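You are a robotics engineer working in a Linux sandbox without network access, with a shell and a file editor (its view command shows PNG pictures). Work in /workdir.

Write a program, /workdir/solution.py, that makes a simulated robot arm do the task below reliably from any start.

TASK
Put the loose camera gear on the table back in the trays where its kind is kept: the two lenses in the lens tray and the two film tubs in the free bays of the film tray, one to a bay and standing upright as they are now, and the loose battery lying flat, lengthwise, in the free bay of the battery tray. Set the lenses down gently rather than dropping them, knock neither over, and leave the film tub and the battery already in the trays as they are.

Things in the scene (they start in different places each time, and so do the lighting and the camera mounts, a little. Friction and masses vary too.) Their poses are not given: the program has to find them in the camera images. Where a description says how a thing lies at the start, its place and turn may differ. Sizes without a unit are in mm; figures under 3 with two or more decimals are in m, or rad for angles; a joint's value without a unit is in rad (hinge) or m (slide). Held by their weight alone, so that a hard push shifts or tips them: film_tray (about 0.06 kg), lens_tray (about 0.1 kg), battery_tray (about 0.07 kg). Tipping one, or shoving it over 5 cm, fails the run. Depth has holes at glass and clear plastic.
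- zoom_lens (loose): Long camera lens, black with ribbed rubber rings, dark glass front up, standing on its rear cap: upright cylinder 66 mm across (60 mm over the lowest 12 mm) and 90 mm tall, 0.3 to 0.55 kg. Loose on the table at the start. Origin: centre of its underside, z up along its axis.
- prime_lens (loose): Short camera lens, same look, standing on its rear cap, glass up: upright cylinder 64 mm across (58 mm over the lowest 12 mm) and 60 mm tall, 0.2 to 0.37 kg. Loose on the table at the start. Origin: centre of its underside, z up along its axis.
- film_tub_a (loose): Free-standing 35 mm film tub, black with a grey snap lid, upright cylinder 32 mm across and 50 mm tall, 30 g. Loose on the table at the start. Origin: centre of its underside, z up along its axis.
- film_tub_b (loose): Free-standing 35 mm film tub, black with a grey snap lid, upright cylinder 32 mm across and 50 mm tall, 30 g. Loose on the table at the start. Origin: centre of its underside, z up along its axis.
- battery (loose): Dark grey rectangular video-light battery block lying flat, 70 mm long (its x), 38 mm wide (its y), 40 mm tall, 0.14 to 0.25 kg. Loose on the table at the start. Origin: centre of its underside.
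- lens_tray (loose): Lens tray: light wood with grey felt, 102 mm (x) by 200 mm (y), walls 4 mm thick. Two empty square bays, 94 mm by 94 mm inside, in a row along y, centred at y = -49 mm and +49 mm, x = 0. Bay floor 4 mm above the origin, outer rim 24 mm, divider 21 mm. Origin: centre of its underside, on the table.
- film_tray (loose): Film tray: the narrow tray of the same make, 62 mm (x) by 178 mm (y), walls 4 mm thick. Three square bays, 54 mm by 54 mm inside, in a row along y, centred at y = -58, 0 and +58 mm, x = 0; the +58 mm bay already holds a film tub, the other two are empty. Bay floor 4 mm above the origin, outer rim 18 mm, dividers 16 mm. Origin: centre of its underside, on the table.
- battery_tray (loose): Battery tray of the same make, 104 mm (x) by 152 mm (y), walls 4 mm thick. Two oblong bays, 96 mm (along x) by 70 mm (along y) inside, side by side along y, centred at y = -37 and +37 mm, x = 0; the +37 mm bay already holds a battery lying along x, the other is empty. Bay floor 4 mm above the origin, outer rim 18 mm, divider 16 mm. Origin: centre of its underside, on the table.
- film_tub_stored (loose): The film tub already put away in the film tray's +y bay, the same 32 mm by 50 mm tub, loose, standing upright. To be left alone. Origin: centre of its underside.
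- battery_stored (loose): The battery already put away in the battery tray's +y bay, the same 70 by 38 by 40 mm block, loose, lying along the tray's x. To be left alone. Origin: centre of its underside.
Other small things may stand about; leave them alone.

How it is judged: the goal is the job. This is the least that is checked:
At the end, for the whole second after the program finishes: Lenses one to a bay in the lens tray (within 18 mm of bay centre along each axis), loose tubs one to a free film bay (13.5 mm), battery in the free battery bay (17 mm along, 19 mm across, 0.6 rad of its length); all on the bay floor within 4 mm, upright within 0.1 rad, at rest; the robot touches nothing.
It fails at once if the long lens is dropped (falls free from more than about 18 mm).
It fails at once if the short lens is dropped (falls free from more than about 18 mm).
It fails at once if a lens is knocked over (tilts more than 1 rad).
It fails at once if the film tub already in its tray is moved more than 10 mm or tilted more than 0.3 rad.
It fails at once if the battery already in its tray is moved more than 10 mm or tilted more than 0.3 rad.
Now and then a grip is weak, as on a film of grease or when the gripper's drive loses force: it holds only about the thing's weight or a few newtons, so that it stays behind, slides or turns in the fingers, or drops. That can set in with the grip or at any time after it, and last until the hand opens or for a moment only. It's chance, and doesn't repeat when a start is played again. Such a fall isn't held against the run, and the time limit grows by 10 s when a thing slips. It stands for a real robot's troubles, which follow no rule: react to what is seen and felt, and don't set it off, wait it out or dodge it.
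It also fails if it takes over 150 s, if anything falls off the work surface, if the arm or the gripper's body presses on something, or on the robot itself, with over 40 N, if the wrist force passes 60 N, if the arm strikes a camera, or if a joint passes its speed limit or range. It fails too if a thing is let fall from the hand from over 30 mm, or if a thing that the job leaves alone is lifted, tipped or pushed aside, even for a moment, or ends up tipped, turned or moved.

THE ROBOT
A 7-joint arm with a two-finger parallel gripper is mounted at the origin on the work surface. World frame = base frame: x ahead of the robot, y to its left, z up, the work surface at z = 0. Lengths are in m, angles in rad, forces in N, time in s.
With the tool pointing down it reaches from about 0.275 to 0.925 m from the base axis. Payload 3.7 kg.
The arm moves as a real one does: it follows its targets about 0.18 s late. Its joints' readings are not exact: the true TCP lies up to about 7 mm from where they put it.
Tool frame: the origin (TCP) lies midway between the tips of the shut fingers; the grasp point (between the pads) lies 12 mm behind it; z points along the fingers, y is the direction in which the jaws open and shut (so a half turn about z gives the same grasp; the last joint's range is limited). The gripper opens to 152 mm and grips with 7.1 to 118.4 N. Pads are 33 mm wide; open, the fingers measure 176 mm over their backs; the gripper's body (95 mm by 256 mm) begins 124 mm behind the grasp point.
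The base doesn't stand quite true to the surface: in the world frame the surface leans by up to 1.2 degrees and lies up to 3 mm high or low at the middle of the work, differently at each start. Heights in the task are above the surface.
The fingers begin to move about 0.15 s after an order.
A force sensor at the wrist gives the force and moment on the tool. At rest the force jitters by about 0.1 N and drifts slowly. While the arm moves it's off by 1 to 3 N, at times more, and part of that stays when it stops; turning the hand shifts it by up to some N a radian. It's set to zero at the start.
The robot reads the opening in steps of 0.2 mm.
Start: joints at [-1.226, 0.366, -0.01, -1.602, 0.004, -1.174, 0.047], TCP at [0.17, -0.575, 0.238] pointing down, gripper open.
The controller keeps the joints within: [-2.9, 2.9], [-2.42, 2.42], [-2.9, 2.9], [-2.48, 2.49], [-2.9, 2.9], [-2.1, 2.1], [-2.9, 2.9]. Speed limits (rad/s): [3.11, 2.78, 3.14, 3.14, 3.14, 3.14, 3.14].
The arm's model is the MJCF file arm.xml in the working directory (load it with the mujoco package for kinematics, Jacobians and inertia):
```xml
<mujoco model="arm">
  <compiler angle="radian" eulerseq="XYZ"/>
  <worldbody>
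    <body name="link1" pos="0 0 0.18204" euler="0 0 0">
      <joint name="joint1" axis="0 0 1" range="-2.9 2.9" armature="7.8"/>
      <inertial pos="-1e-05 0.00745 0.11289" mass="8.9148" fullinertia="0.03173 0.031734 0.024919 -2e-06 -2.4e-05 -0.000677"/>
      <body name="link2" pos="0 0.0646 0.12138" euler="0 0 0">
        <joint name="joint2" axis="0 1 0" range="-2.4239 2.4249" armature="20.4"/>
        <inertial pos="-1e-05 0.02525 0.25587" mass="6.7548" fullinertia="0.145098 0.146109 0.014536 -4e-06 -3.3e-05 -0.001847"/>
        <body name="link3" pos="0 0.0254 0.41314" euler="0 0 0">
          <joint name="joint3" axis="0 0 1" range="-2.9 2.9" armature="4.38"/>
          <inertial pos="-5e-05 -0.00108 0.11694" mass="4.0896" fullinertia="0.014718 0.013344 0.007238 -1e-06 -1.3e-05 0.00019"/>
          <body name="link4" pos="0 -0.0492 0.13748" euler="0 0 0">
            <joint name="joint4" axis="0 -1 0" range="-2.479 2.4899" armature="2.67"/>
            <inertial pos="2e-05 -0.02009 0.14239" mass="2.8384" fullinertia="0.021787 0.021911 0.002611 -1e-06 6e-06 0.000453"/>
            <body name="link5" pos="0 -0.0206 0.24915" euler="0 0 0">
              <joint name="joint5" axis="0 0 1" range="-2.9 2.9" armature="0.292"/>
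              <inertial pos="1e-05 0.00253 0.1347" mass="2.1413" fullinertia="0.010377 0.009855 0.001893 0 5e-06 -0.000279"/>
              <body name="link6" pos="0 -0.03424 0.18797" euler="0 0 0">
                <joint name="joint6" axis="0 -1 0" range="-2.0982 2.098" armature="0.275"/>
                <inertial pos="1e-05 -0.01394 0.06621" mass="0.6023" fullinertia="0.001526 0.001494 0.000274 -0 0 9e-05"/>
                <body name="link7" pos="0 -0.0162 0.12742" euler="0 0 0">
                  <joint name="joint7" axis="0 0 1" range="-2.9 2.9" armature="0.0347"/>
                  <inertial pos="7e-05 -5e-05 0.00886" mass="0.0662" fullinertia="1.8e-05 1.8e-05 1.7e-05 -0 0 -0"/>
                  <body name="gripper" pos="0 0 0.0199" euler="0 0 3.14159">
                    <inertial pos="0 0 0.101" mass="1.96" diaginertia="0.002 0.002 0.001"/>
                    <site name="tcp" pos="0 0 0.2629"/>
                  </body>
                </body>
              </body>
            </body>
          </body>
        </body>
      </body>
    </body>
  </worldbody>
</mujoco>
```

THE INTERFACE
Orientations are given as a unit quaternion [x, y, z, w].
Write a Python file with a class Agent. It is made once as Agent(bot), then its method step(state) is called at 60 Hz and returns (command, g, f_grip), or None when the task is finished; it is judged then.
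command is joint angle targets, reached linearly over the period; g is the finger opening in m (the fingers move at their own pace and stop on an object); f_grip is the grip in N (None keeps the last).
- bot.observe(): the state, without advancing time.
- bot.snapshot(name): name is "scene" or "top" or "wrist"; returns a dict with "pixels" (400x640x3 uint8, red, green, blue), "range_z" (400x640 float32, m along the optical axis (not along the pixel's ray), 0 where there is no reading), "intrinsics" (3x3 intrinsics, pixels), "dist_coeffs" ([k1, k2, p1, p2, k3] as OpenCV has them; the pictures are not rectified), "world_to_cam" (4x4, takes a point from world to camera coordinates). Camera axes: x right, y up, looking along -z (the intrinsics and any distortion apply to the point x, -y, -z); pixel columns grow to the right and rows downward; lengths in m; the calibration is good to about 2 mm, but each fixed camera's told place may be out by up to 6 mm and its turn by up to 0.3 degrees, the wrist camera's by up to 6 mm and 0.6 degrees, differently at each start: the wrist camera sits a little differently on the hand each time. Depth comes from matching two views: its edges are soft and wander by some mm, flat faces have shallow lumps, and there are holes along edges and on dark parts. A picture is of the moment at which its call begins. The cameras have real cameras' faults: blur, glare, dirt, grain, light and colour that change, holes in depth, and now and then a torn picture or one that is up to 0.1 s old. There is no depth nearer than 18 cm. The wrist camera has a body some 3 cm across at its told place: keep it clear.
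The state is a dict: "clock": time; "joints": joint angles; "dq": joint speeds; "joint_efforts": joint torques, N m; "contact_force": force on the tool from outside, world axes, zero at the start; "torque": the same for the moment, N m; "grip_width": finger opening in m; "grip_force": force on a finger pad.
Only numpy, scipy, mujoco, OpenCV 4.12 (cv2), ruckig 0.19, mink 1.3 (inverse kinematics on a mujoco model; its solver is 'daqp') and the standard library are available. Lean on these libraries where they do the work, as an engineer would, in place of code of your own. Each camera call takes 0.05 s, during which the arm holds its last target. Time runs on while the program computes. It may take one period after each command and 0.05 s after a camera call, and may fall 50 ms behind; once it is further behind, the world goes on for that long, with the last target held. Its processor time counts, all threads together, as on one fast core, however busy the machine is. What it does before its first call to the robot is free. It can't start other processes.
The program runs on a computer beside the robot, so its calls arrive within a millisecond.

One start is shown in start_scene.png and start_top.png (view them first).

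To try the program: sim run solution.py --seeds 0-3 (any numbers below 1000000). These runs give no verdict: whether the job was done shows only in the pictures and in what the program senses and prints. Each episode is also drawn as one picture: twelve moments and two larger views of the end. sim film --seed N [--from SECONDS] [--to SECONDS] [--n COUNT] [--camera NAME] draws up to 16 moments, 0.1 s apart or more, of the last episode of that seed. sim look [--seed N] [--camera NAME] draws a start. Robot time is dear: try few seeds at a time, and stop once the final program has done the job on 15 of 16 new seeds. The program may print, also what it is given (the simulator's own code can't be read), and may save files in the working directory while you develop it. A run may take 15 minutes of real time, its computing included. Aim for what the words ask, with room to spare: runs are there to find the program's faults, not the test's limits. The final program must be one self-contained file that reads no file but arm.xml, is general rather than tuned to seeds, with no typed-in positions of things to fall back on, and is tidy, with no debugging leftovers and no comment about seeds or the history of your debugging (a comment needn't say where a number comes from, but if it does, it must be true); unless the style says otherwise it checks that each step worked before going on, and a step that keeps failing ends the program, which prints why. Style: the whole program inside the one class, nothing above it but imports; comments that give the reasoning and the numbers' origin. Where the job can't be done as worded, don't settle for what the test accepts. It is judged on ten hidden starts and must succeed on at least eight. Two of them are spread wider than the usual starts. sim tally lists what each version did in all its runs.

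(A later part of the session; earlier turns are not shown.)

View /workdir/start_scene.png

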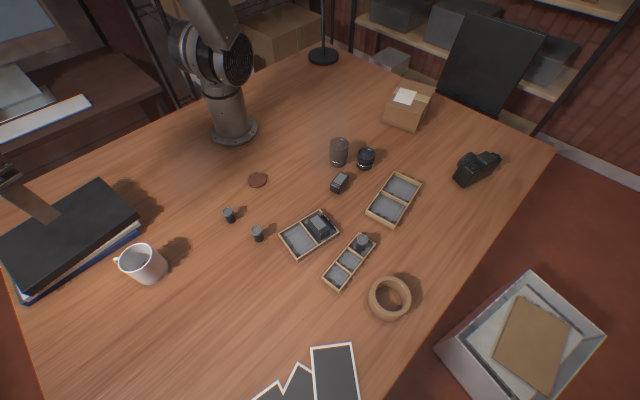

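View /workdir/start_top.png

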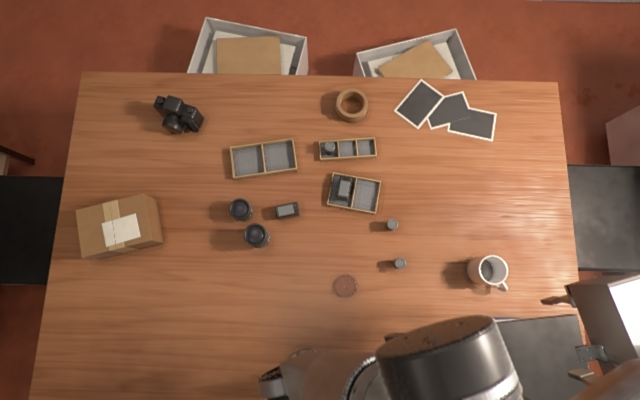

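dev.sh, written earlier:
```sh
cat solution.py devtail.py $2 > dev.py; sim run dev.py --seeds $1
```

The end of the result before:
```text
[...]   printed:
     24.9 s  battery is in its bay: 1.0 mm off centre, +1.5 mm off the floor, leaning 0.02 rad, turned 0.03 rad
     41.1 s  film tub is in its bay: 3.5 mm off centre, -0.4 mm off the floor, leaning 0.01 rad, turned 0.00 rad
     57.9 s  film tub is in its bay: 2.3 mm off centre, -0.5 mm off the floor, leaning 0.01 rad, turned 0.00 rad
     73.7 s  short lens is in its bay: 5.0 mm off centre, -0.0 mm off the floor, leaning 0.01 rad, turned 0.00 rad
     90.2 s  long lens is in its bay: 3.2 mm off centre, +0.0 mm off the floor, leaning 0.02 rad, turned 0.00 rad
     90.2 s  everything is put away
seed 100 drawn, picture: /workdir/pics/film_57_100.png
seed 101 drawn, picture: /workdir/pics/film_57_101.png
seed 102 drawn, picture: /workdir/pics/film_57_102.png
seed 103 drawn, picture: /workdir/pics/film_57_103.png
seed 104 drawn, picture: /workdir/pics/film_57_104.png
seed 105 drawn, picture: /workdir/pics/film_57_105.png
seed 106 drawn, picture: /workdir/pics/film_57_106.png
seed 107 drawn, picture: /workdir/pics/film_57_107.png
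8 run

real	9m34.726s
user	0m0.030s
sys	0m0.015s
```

```bash
cd /workdir; sim run solution.py --seeds 108-115
```

```bash
cd /workdir; cat > cmp.py <<'E'
import cv2,glob,sys,numpy as np
rows=[]
for s in range(int(sys.argv[1]),int(sys.argv[2])+1):
    im=cv2.imread(glob.glob(f'pics/film_*_{s}.png')[0]);up=lambda x:cv2.resize(x,(500,375),interpolation=cv2.INTER_CUBIC)
    a,b=im[:225,:300],im[450:675,900:1200]
    rows.append(np.hstack([up(a),up(b),up(cv2.convertScaleAbs(cv2.absdiff(a,b),alpha=3)),up(im[675:,600:])])[30:340])
cv2.imwrite(sys.argv[3],np.vstack(rows))
E
python cmp.py 100 103 a.png; python cmp.py 104 107 b.png; python cmp.py 108 111 c.png; python cmp.py 112 115 d.png
```

View /workdir/a.png

View /workdir/b.png

View /workdir/c.png

View /workdir/d.png

```text
seed 108: ran (94.56 s, 4.38 s of it while the program computed)
  peaks (forces smoothed over 0.04 s; joint_speed as a share of its limit): {'wrist_N': 8.58, 'joint_speed': 0.45}
  printed:
     25.7 s  battery is in its bay: 0.8 mm off centre, +1.3 mm off the floor, leaning 0.01 rad, turned 0.03 rad
     42.3 s  film tub is in its bay: 0.6 mm off centre, -0.9 mm off the floor, leaning 0.01 rad, turned 0.00 rad
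     48.4 s  film tub moved in the fingers: 17 mm down, 2 mm along, 0.00 rad
     48.4 s  film tub: the grip is weak; putting it down for a fresh one
     66.1 s  film tub is in its bay: 1.3 mm off centre, -0.8 mm off the floor, leaning 0.01 rad, turned 0.00 rad
     79.5 s  short lens is in its bay: 1.1 mm off centre, -0.3 mm off the floor, leaning 0.01 rad, turned 0.00 rad
     92.9 s  long lens is in its bay: 2.8 mm off centre, -0.5 mm off the floor, leaning 0.01 rad, turned 0.00 rad
     92.9 s  everything is put away
seed 109: ran (90.92 s, 4.58 s of it while the program computed)
  peaks (forces smoothed over 0.04 s; joint_speed as a share of its limit): {'wrist_N': 9.87, 'joint_speed': 0.54}
  printed:
     24.6 s  battery is in its bay: 1.7 mm off centre, +1.5 mm off the floor, leaning 0.02 rad, turned 0.01 rad
     39.9 s  film tub is in its bay: 1.3 mm off centre, -0.5 mm off the floor, leaning 0.01 rad, turned 0.00 rad
     58.2 s  film tub is in its bay: 1.8 mm off centre, -0.4 mm off the floor, leaning 0.02 rad, turned 0.00 rad
     71.5 s  short lens is in its bay: 2.6 mm off centre, -0.1 mm off the floor, leaning 0.01 rad, turned 0.00 rad
     89.3 s  long lens is in its bay: 1.5 mm off centre, -0.1 mm off the floor, leaning 0.01 rad, turned 0.00 rad
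     89.3 s  everything is put away
seed 110: ran (90.72 s, 4.63 s of it while the program computed)
  peaks (forces smoothed over 0.04 s; joint_speed as a share of its limit): {'wrist_N': 13.35, 'joint_speed': 0.37}
  printed:
     25.1 s  battery is in its bay: 1.1 mm off centre, +1.4 mm off the floor, leaning 0.01 rad, turned 0.00 rad
     39.4 s  film tub is in its bay: 1.4 mm off centre, -0.7 mm off the floor, leaning 0.02 rad, turned 0.00 rad
     55.4 s  film tub is in its bay: 2.6 mm off centre, -0.5 mm off the floor, leaning 0.02 rad, turned 0.00 rad
     69.5 s  short lens is in its bay: 1.7 mm off centre, -0.3 mm off the floor, leaning 0.01 rad, turned 0.00 rad
     89.1 s  long lens is in its bay: 2.3 mm off centre, -0.3 mm off the floor, leaning 0.01 rad, turned 0.00 rad
     89.1 s  everything is put away
seed 111: ran (109.01 s, 4.66 s of it while the program computed)
  peaks (forces smoothed over 0.04 s; joint_speed as a share of its limit): {'wrist_N': 18.31, 'joint_speed': 0.45}
  printed:
     25.8 s  battery is in its bay: 1.1 mm off centre, +1.9 mm off the floor, leaning 0.01 rad, turned 0.01 rad
     43.8 s  film tub is in its bay: 0.8 mm off centre, -0.3 mm off the floor, leaning 0.01 rad, turned 0.00 rad
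     57.3 s  film tub is in its bay: 0.8 mm off centre, -0.3 mm off the floor, leaning 0.01 rad, turned 0.00 rad
     64.3 s  short lens moved in the fingers: 7 mm down, 0 mm along, 0.00 rad
     64.3 s  short lens: the grip is weak; putting it down for a fresh one
     83.6 s  short lens is in its bay: 2.6 mm off centre, -0.0 mm off the floor, leaning 0.01 rad, turned 0.00 rad
     89.5 s  long lens moved in the fingers: 5 mm down, 0 mm along, 0.00 rad
     89.5 s  long lens: the grip is weak; putting it down for a fresh one
    107.4 s  long lens is in its bay: 3.0 mm off centre, -0.0 mm off the floor, leaning 0.01 rad, turned 0.00 rad
    107.4 s  everything is put away
seed 112: ran (91.17 s, 4.55 s of it while the program computed)
  peaks (forces smoothed over 0.04 s; joint_speed as a share of its limit): {'wrist_N': 13.93, 'joint_speed': 0.54}
  printed:
     23.3 s  battery is in its bay: 0.6 mm off centre, +1.5 mm off the floor, leaning 0.01 rad, turned 0.02 rad
     41.2 s  film tub is in its bay: 1.2 mm off centre, -0.4 mm off the floor, leaning 0.01 rad, turned 0.00 rad
     56.1 s  film tub is in its bay: 1.5 mm off centre, -0.8 mm off the floor, leaning 0.02 rad, turned 0.00 rad
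     71.2 s  short lens is in its bay: 1.7 mm off centre, -0.1 mm off the floor, leaning 0.01 rad, turned 0.00 rad
     89.5 s  long lens is in its bay: 1.7 mm off centre, +0.3 mm off the floor, leaning 0.01 rad, turned 0.00 rad
     89.5 s  everything is put away
seed 113: ran (95.7 s, 4.62 s of it while the program computed)
  peaks (forces smoothed over 0.04 s; joint_speed as a share of its limit): {'wrist_N': 10.5, 'joint_speed': 0.45}
  printed:
     26.6 s  battery is in its bay: 1.9 mm off centre, +1.6 mm off the floor, leaning 0.01 rad, turned 0.00 rad
     45.0 s  film tub is in its bay: 1.7 mm off centre, -0.4 mm off the floor, leaning 0.01 rad, turned 0.00 rad
     62.3 s  film tub is in its bay: 3.3 mm off centre, -0.3 mm off the floor, leaning 0.01 rad, turned 0.00 rad
     77.2 s  short lens is in its bay: 2.3 mm off centre, +0.2 mm off the floor, leaning 0.01 rad, turned 0.00 rad
     94.0 s  long lens is in its bay: 2.5 mm off centre, +0.4 mm off the floor, leaning 0.01 rad, turned 0.00 rad
     94.0 s  everything is put away
seed 114: ran (89.96 s, 4.62 s of it while the program computed)
  peaks (forces smoothed over 0.04 s; joint_speed as a share of its limit): {'wrist_N': 20.82, 'joint_speed': 0.63}
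  printed:
     23.9 s  battery is in its bay: 0.9 mm off centre, +1.7 mm off the floor, leaning 0.01 rad, turned 0.00 rad
     40.7 s  film tub is in its bay: 1.2 mm off centre, -0.1 mm off the floor, leaning 0.02 rad, turned 0.00 rad
     59.2 s  film tub is in its bay: 3.7 mm off centre, -0.2 mm off the floor, leaning 0.01 rad, turned 0.00 rad
     74.8 s  short lens is in its bay: 1.6 mm off centre, +0.0 mm off the floor, leaning 0.00 rad, turned 0.00 rad
     88.3 s  long lens is in its bay: 2.0 mm off centre, +0.4 mm off the floor, leaning 0.01 rad, turned 0.00 rad
     88.3 s  everything is put away
seed 115: ran (87.73 s, 4.63 s of it while the program computed)
  peaks (forces smoothed over 0.04 s; joint_speed as a share of its limit): {'wrist_N': 11.99, 'joint_speed': 0.61}
  printed:
     26.6 s  battery is in its bay: 2.0 mm off centre, +1.7 mm off the floor, leaning 0.01 rad, turned 0.00 rad
     44.3 s  film tub is in its bay: 2.6 mm off centre, -0.5 mm off the floor, leaning 0.02 rad, turned 0.00 rad
     60.1 s  film tub is in its bay: 1.3 mm off centre, -0.3 mm off the floor, leaning 0.01 rad, turned 0.00 rad
     72.8 s  short lens is in its bay: 1.6 mm off centre, +0.2 mm off the floor, leaning 0.01 rad, turned 0.00 rad
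     86.1 s  long lens is in its bay: 2.1 mm off centre, +0.4 mm off the floor, leaning 0.01 rad, turned 0.00 rad
     86.1 s  everything is put away
seed 108 drawn, picture: /workdir/pics/film_65_108.png
seed 109 drawn, picture: /workdir/pics/film_65_109.png
seed 110 drawn, picture: /workdir/pics/film_65_110.png
seed 111 drawn, picture: /workdir/pics/film_65_111.png
seed 112 drawn, picture: /workdir/pics/film_65_112.png
seed 113 drawn, picture: /workdir/pics/film_65_113.png
seed 114 drawn, picture: /workdir/pics/film_65_114.png
seed 115 drawn, picture: /workdir/pics/film_65_115.png
8 run
```

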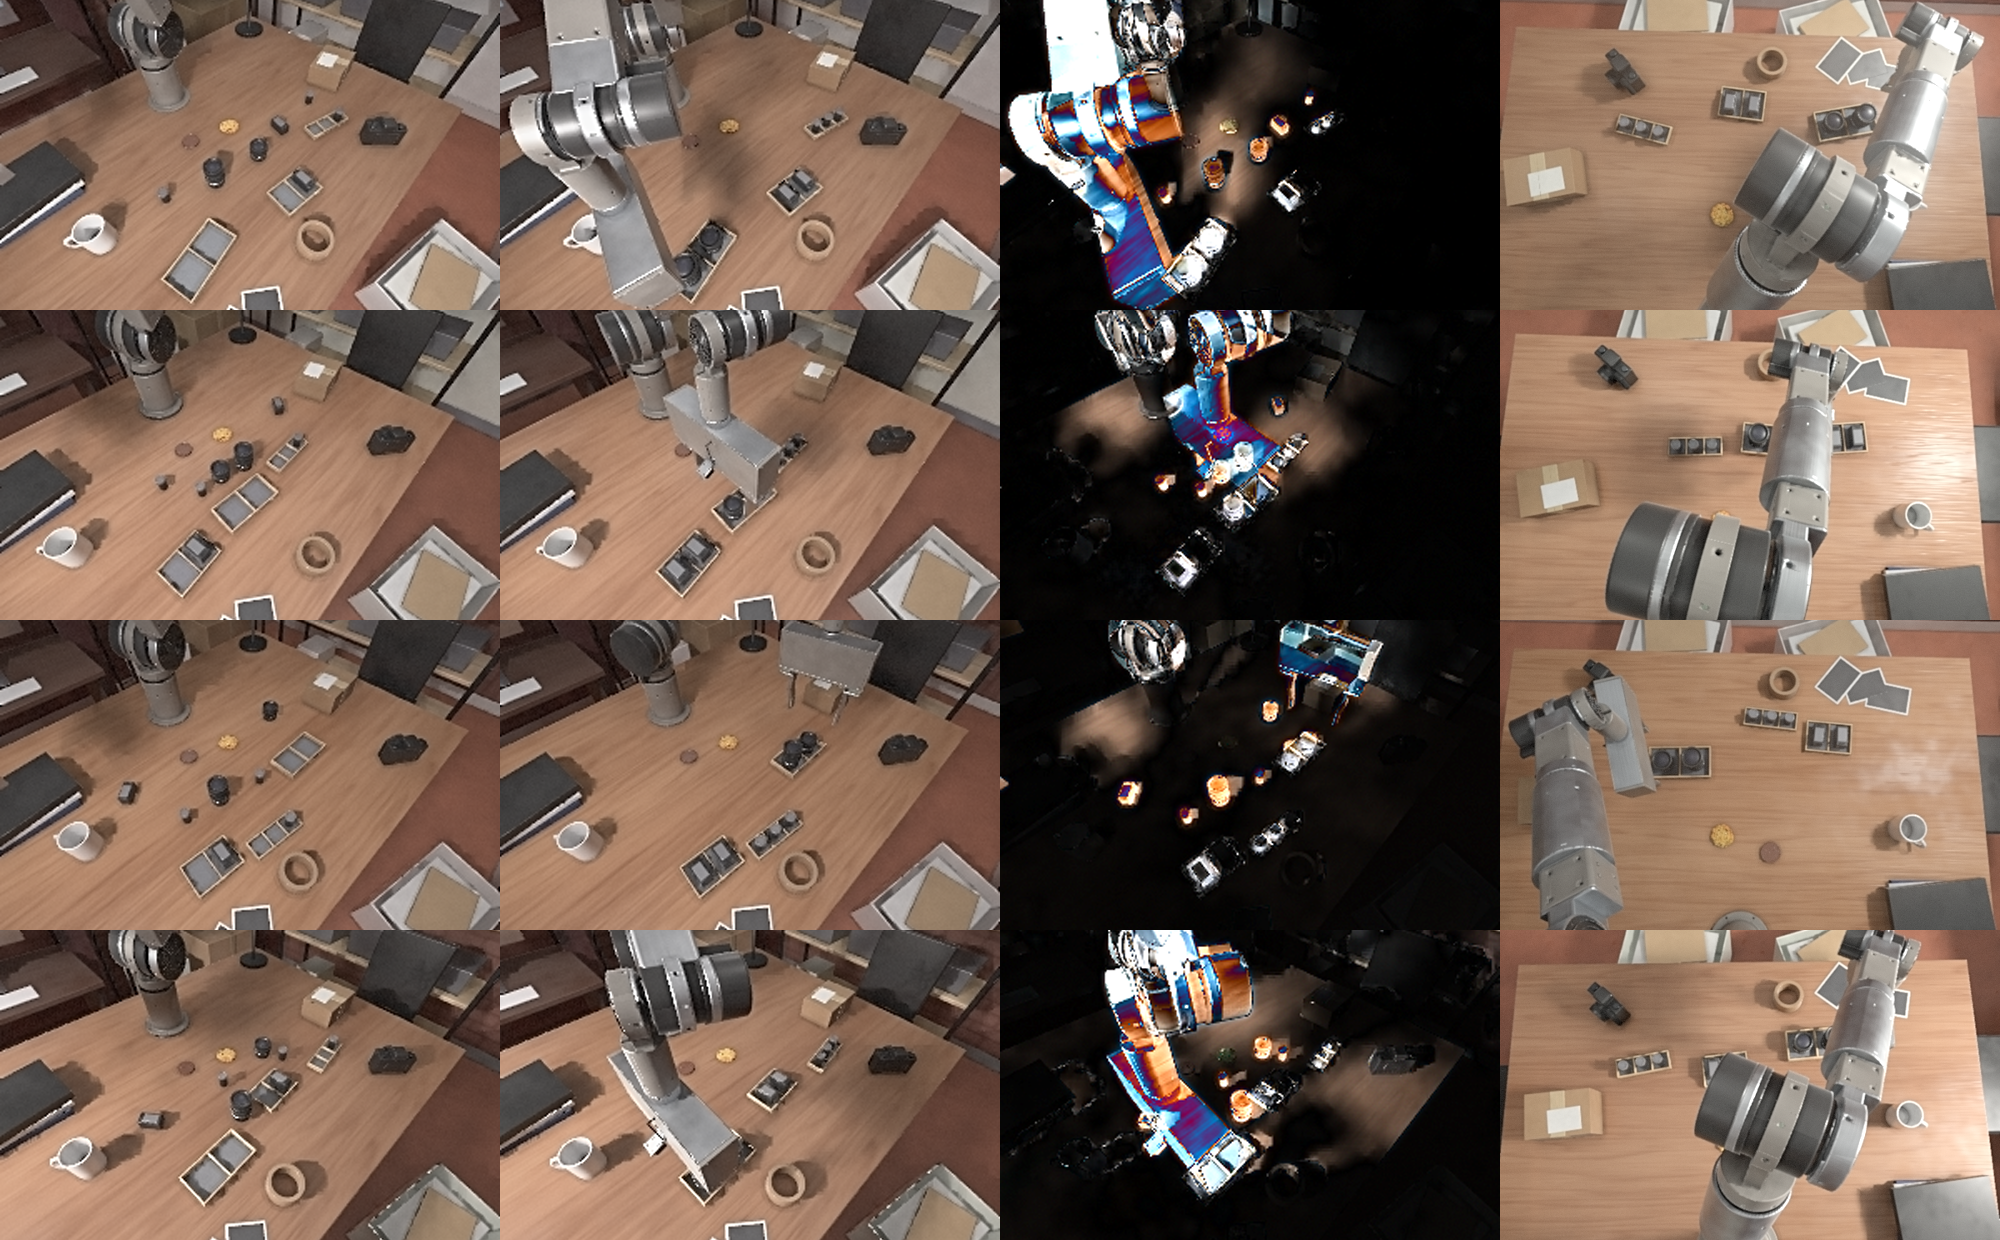

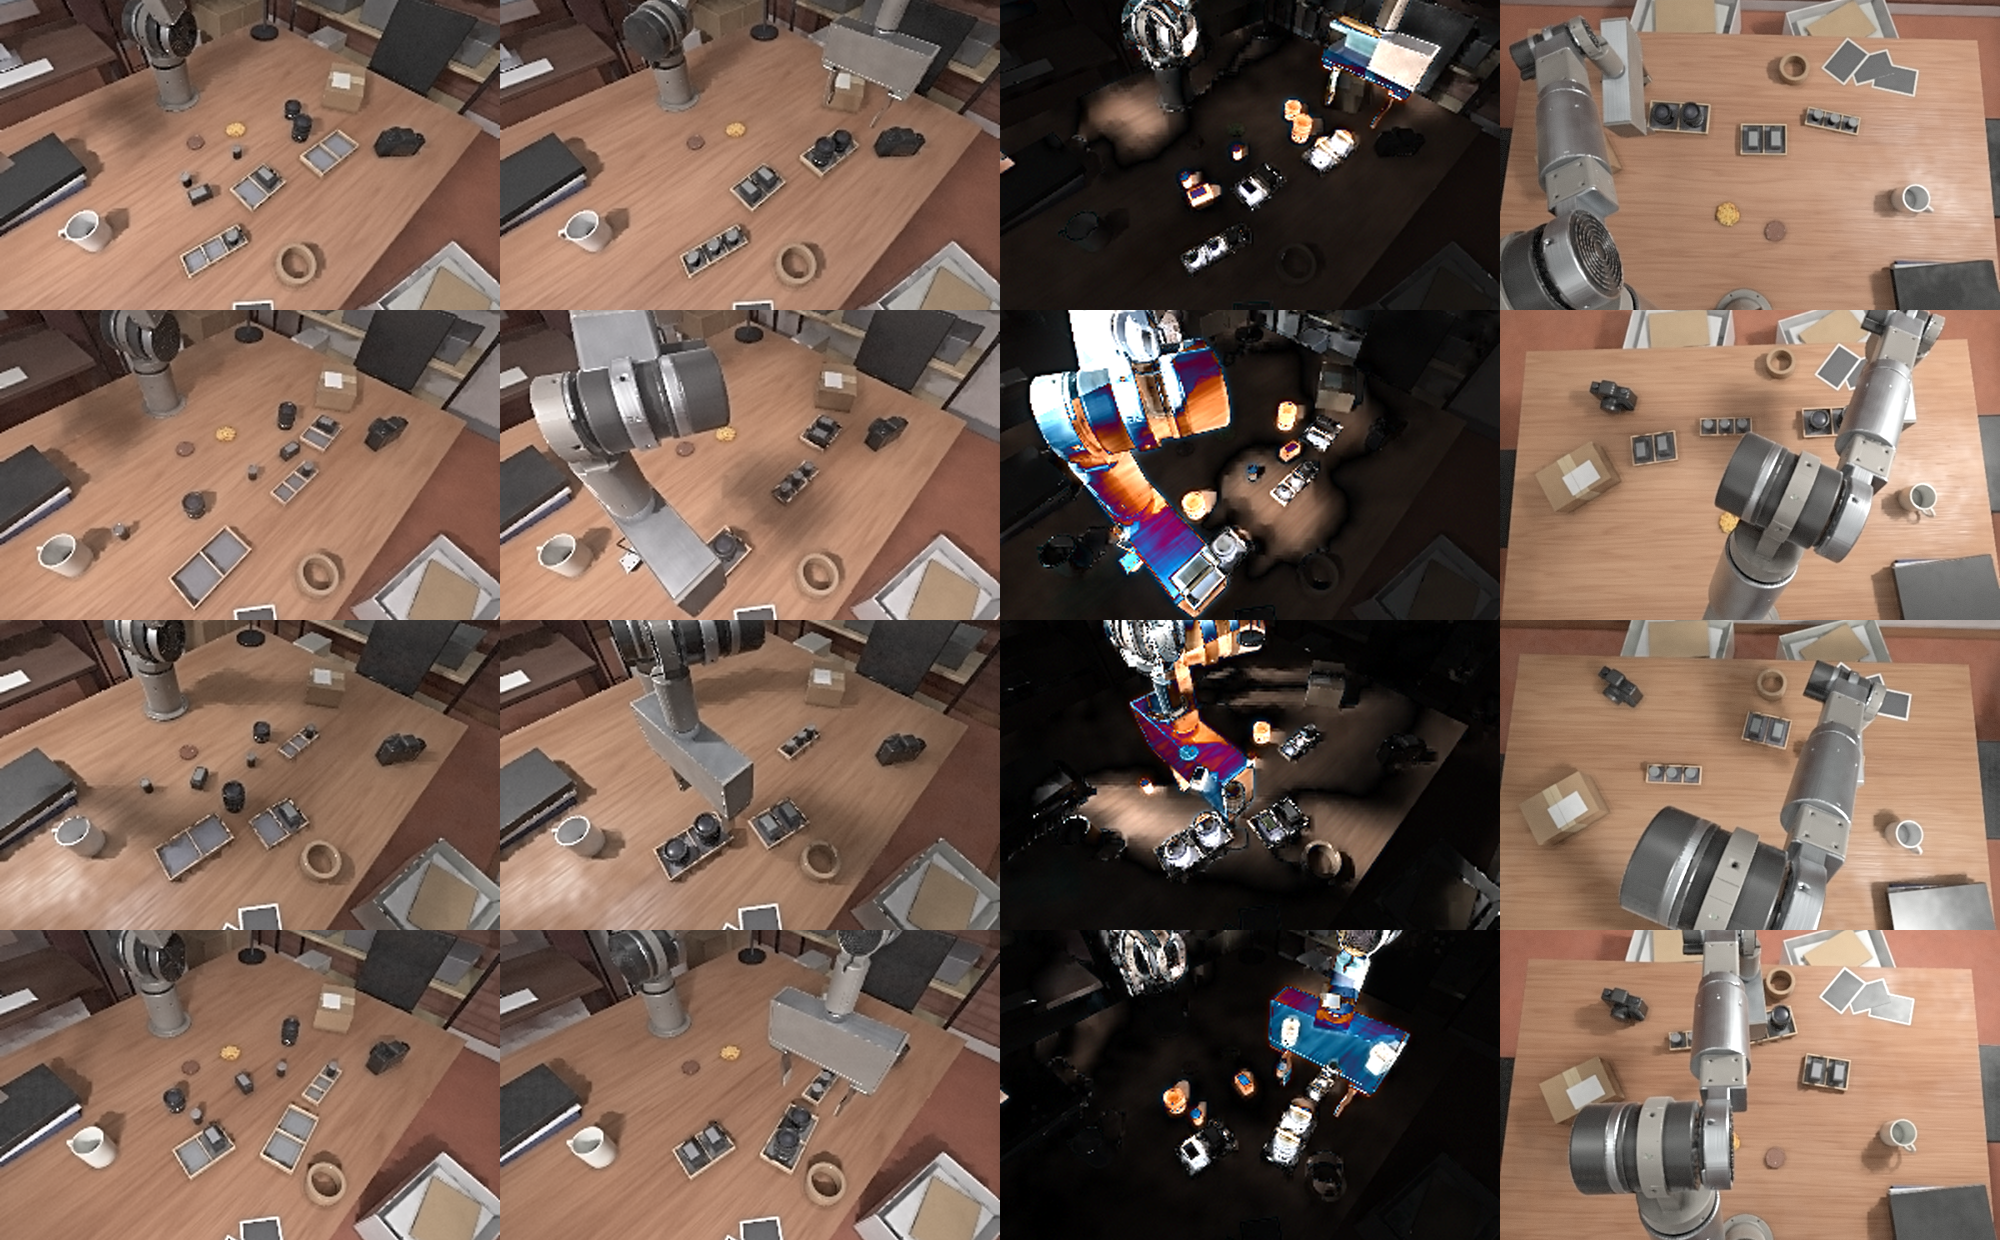

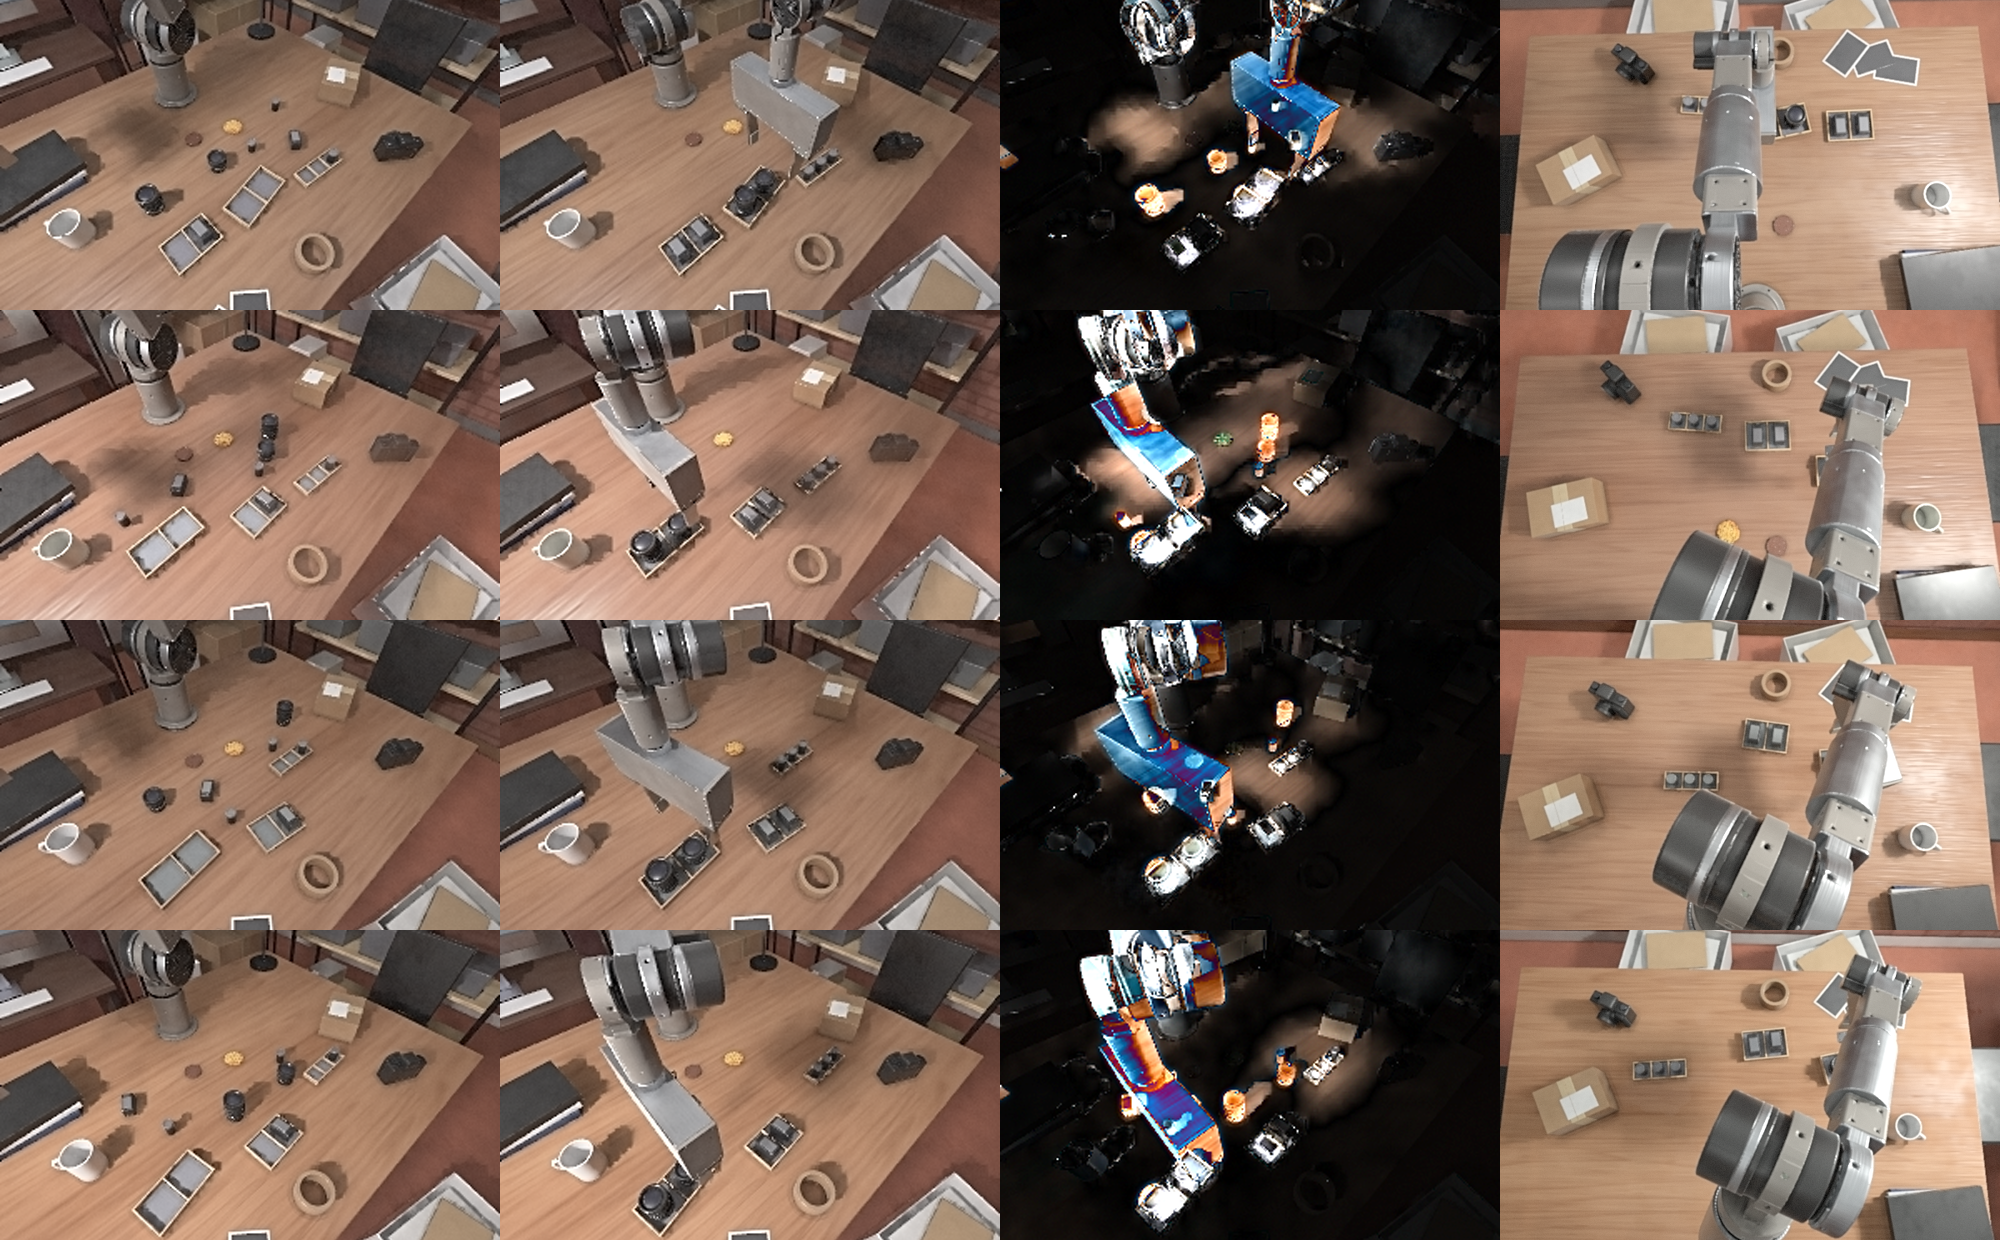

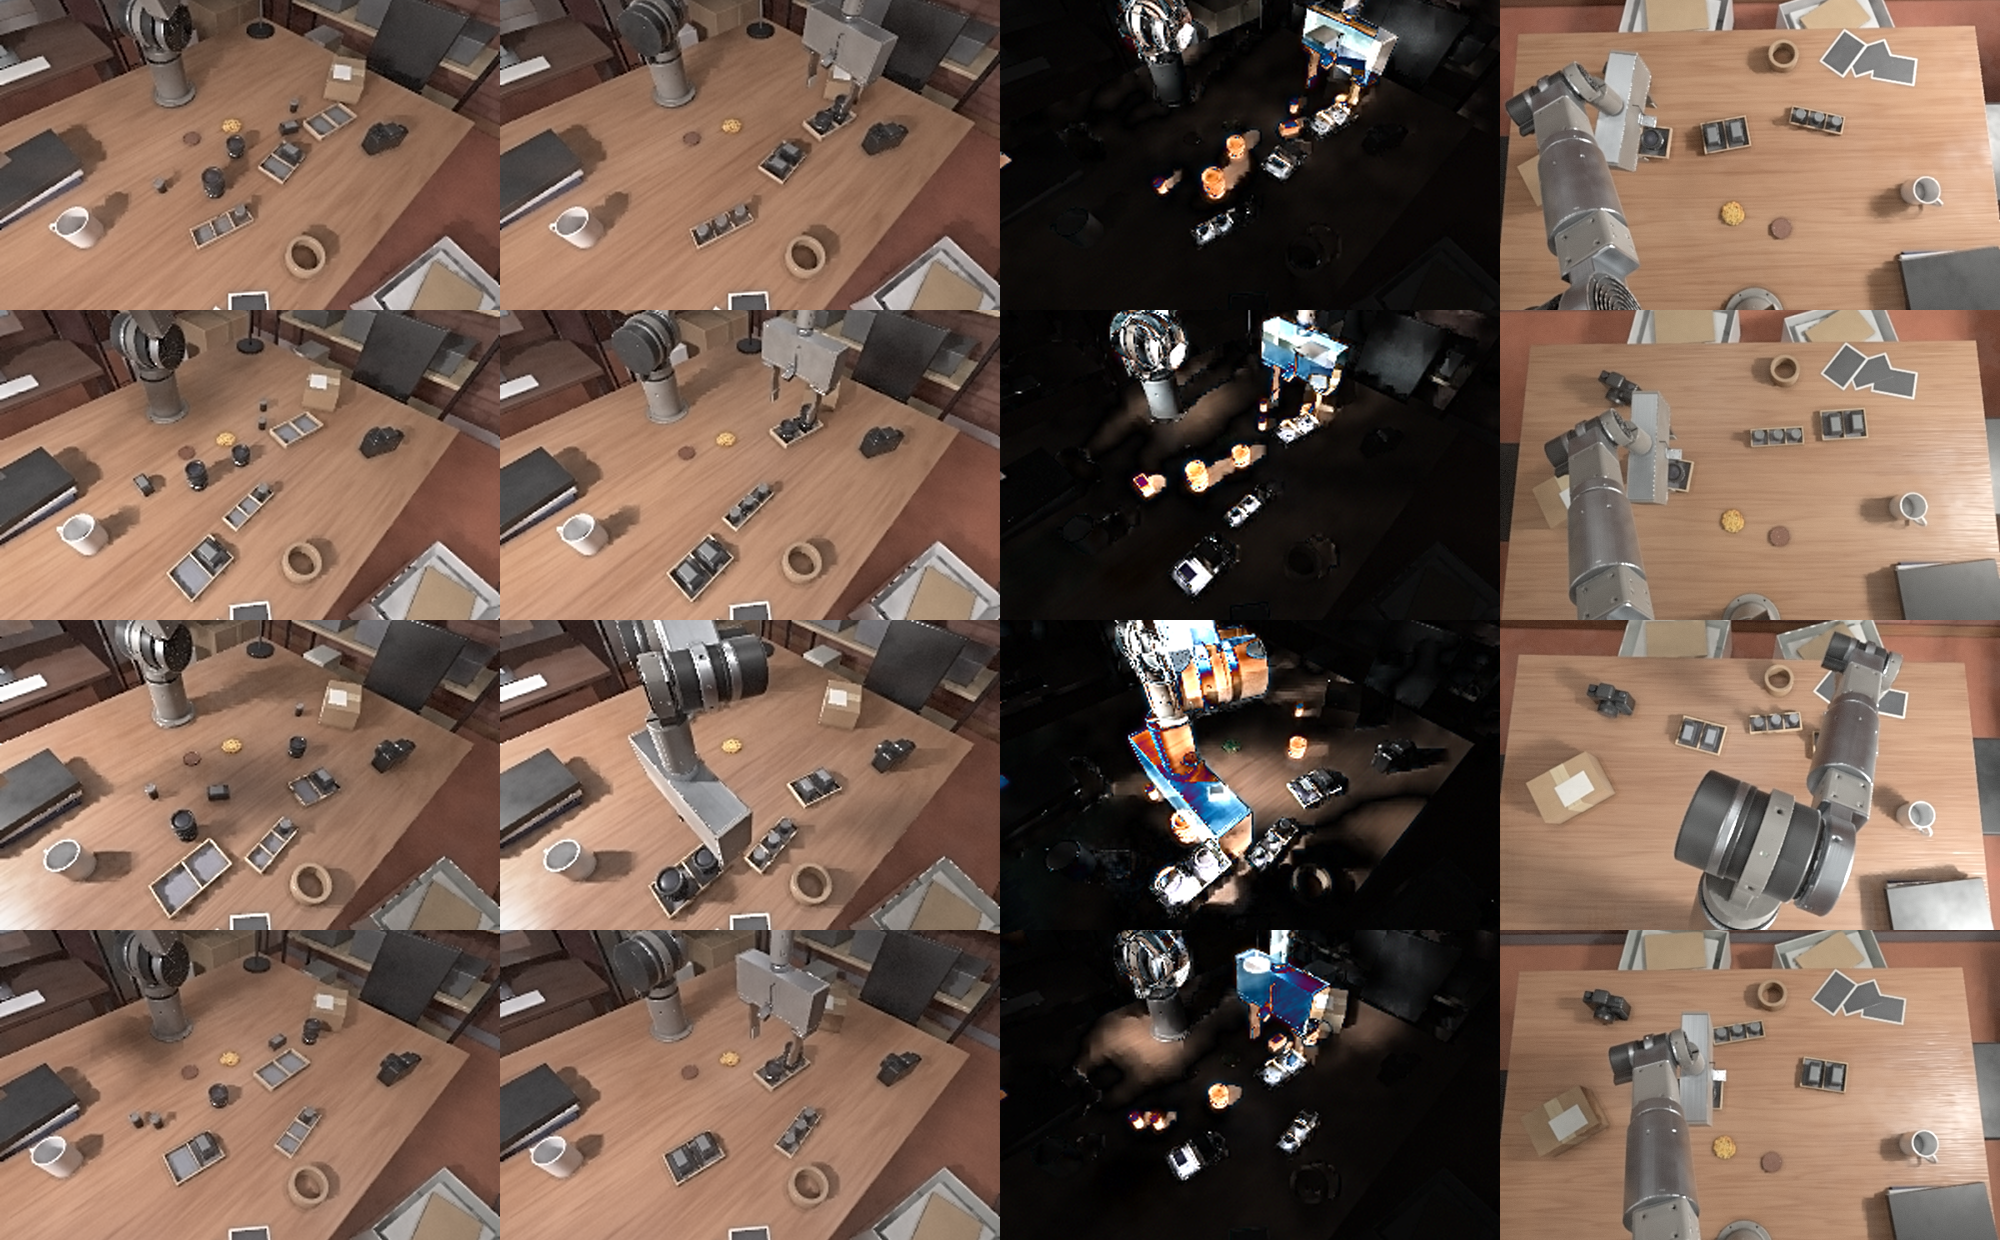

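```bash
cd /workdir; sim tally | tail -40; mkdir -p dev; mv an*.py off*.py inj*.py probe*.py dev.py dev.sh devtail.py ed.py viz.py cmp.py t.py v1.py a.png b.png c.png d.png m.png dev/; rm -rf data __pycache__; ls; grep -niE "seed|debug|todo" solution.py; head -13 solution.py
```

```text
versions 1-1: 1 runs
version 2, probe1.py: 2 runs, on seeds 1-2; peak wrist force 3 N, highest fall 0 mm, largest shift of a thing to be left alone 0 mm
version 3, probe2.py: 20 runs, on seeds 0-19; peak wrist force 0 N, highest fall 0 mm, largest shift of a thing to be left alone 0 mm
version 4, dev.py: 3 runs, on seeds 1-3; peak wrist force 22 N, highest fall 0 mm, largest shift of a thing to be left alone 0 mm
version 5, dev.py: 4 runs, on seeds 4-7; peak wrist force 23 N, highest fall 0 mm, largest shift of a thing to be left alone 0 mm
version 6, dev.py: 4 runs, on seeds 8-11; peak wrist force 22 N, highest fall 0 mm, largest shift of a thing to be left alone 0 mm
version 7, dev.py: 3 runs, on seeds 12-14; peak wrist force 24 N, highest fall 24 mm, largest shift of a thing to be left alone 2 mm
version 8, dev.py: 3 runs, on seeds 12-14; peak wrist force 21 N, highest fall 22 mm, largest shift of a thing to be left alone 0 mm
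version 9, dev.py: 3 runs, on seeds 12-13,15; peak wrist force 22 N, highest fall 22 mm, largest shift of a thing to be left alone 4 mm
version 10, dev.py: 2 runs, on seeds 13,15; peak wrist force 10 N, highest fall 35 mm, largest shift of a thing to be left alone 5 mm
version 11, dev.py: 1 runs, on seeds 16; peak wrist force 20 N, highest fall 0 mm, largest shift of a thing to be left alone 0 mm
version 12, dev.py: 3 runs, on seeds 13,17-18; peak wrist force 29 N, highest fall 30 mm, largest shift of a thing to be left alone 0 mm
version 13, solution.py as it stands: 16 runs, on seeds 100-115; peak wrist force 21 N, highest fall 0 mm, largest shift of a thing to be left alone 0 mm
arm.xml
dev
pics
solution.py
start_scene.png
start_top.png
import copy
import itertools
from types import SimpleNamespace

import cv2
import mink
import mujoco
import numpy as np
import ruckig
from scipy.optimize import least_squares
from scipy.spatial.transform import Rotation
```

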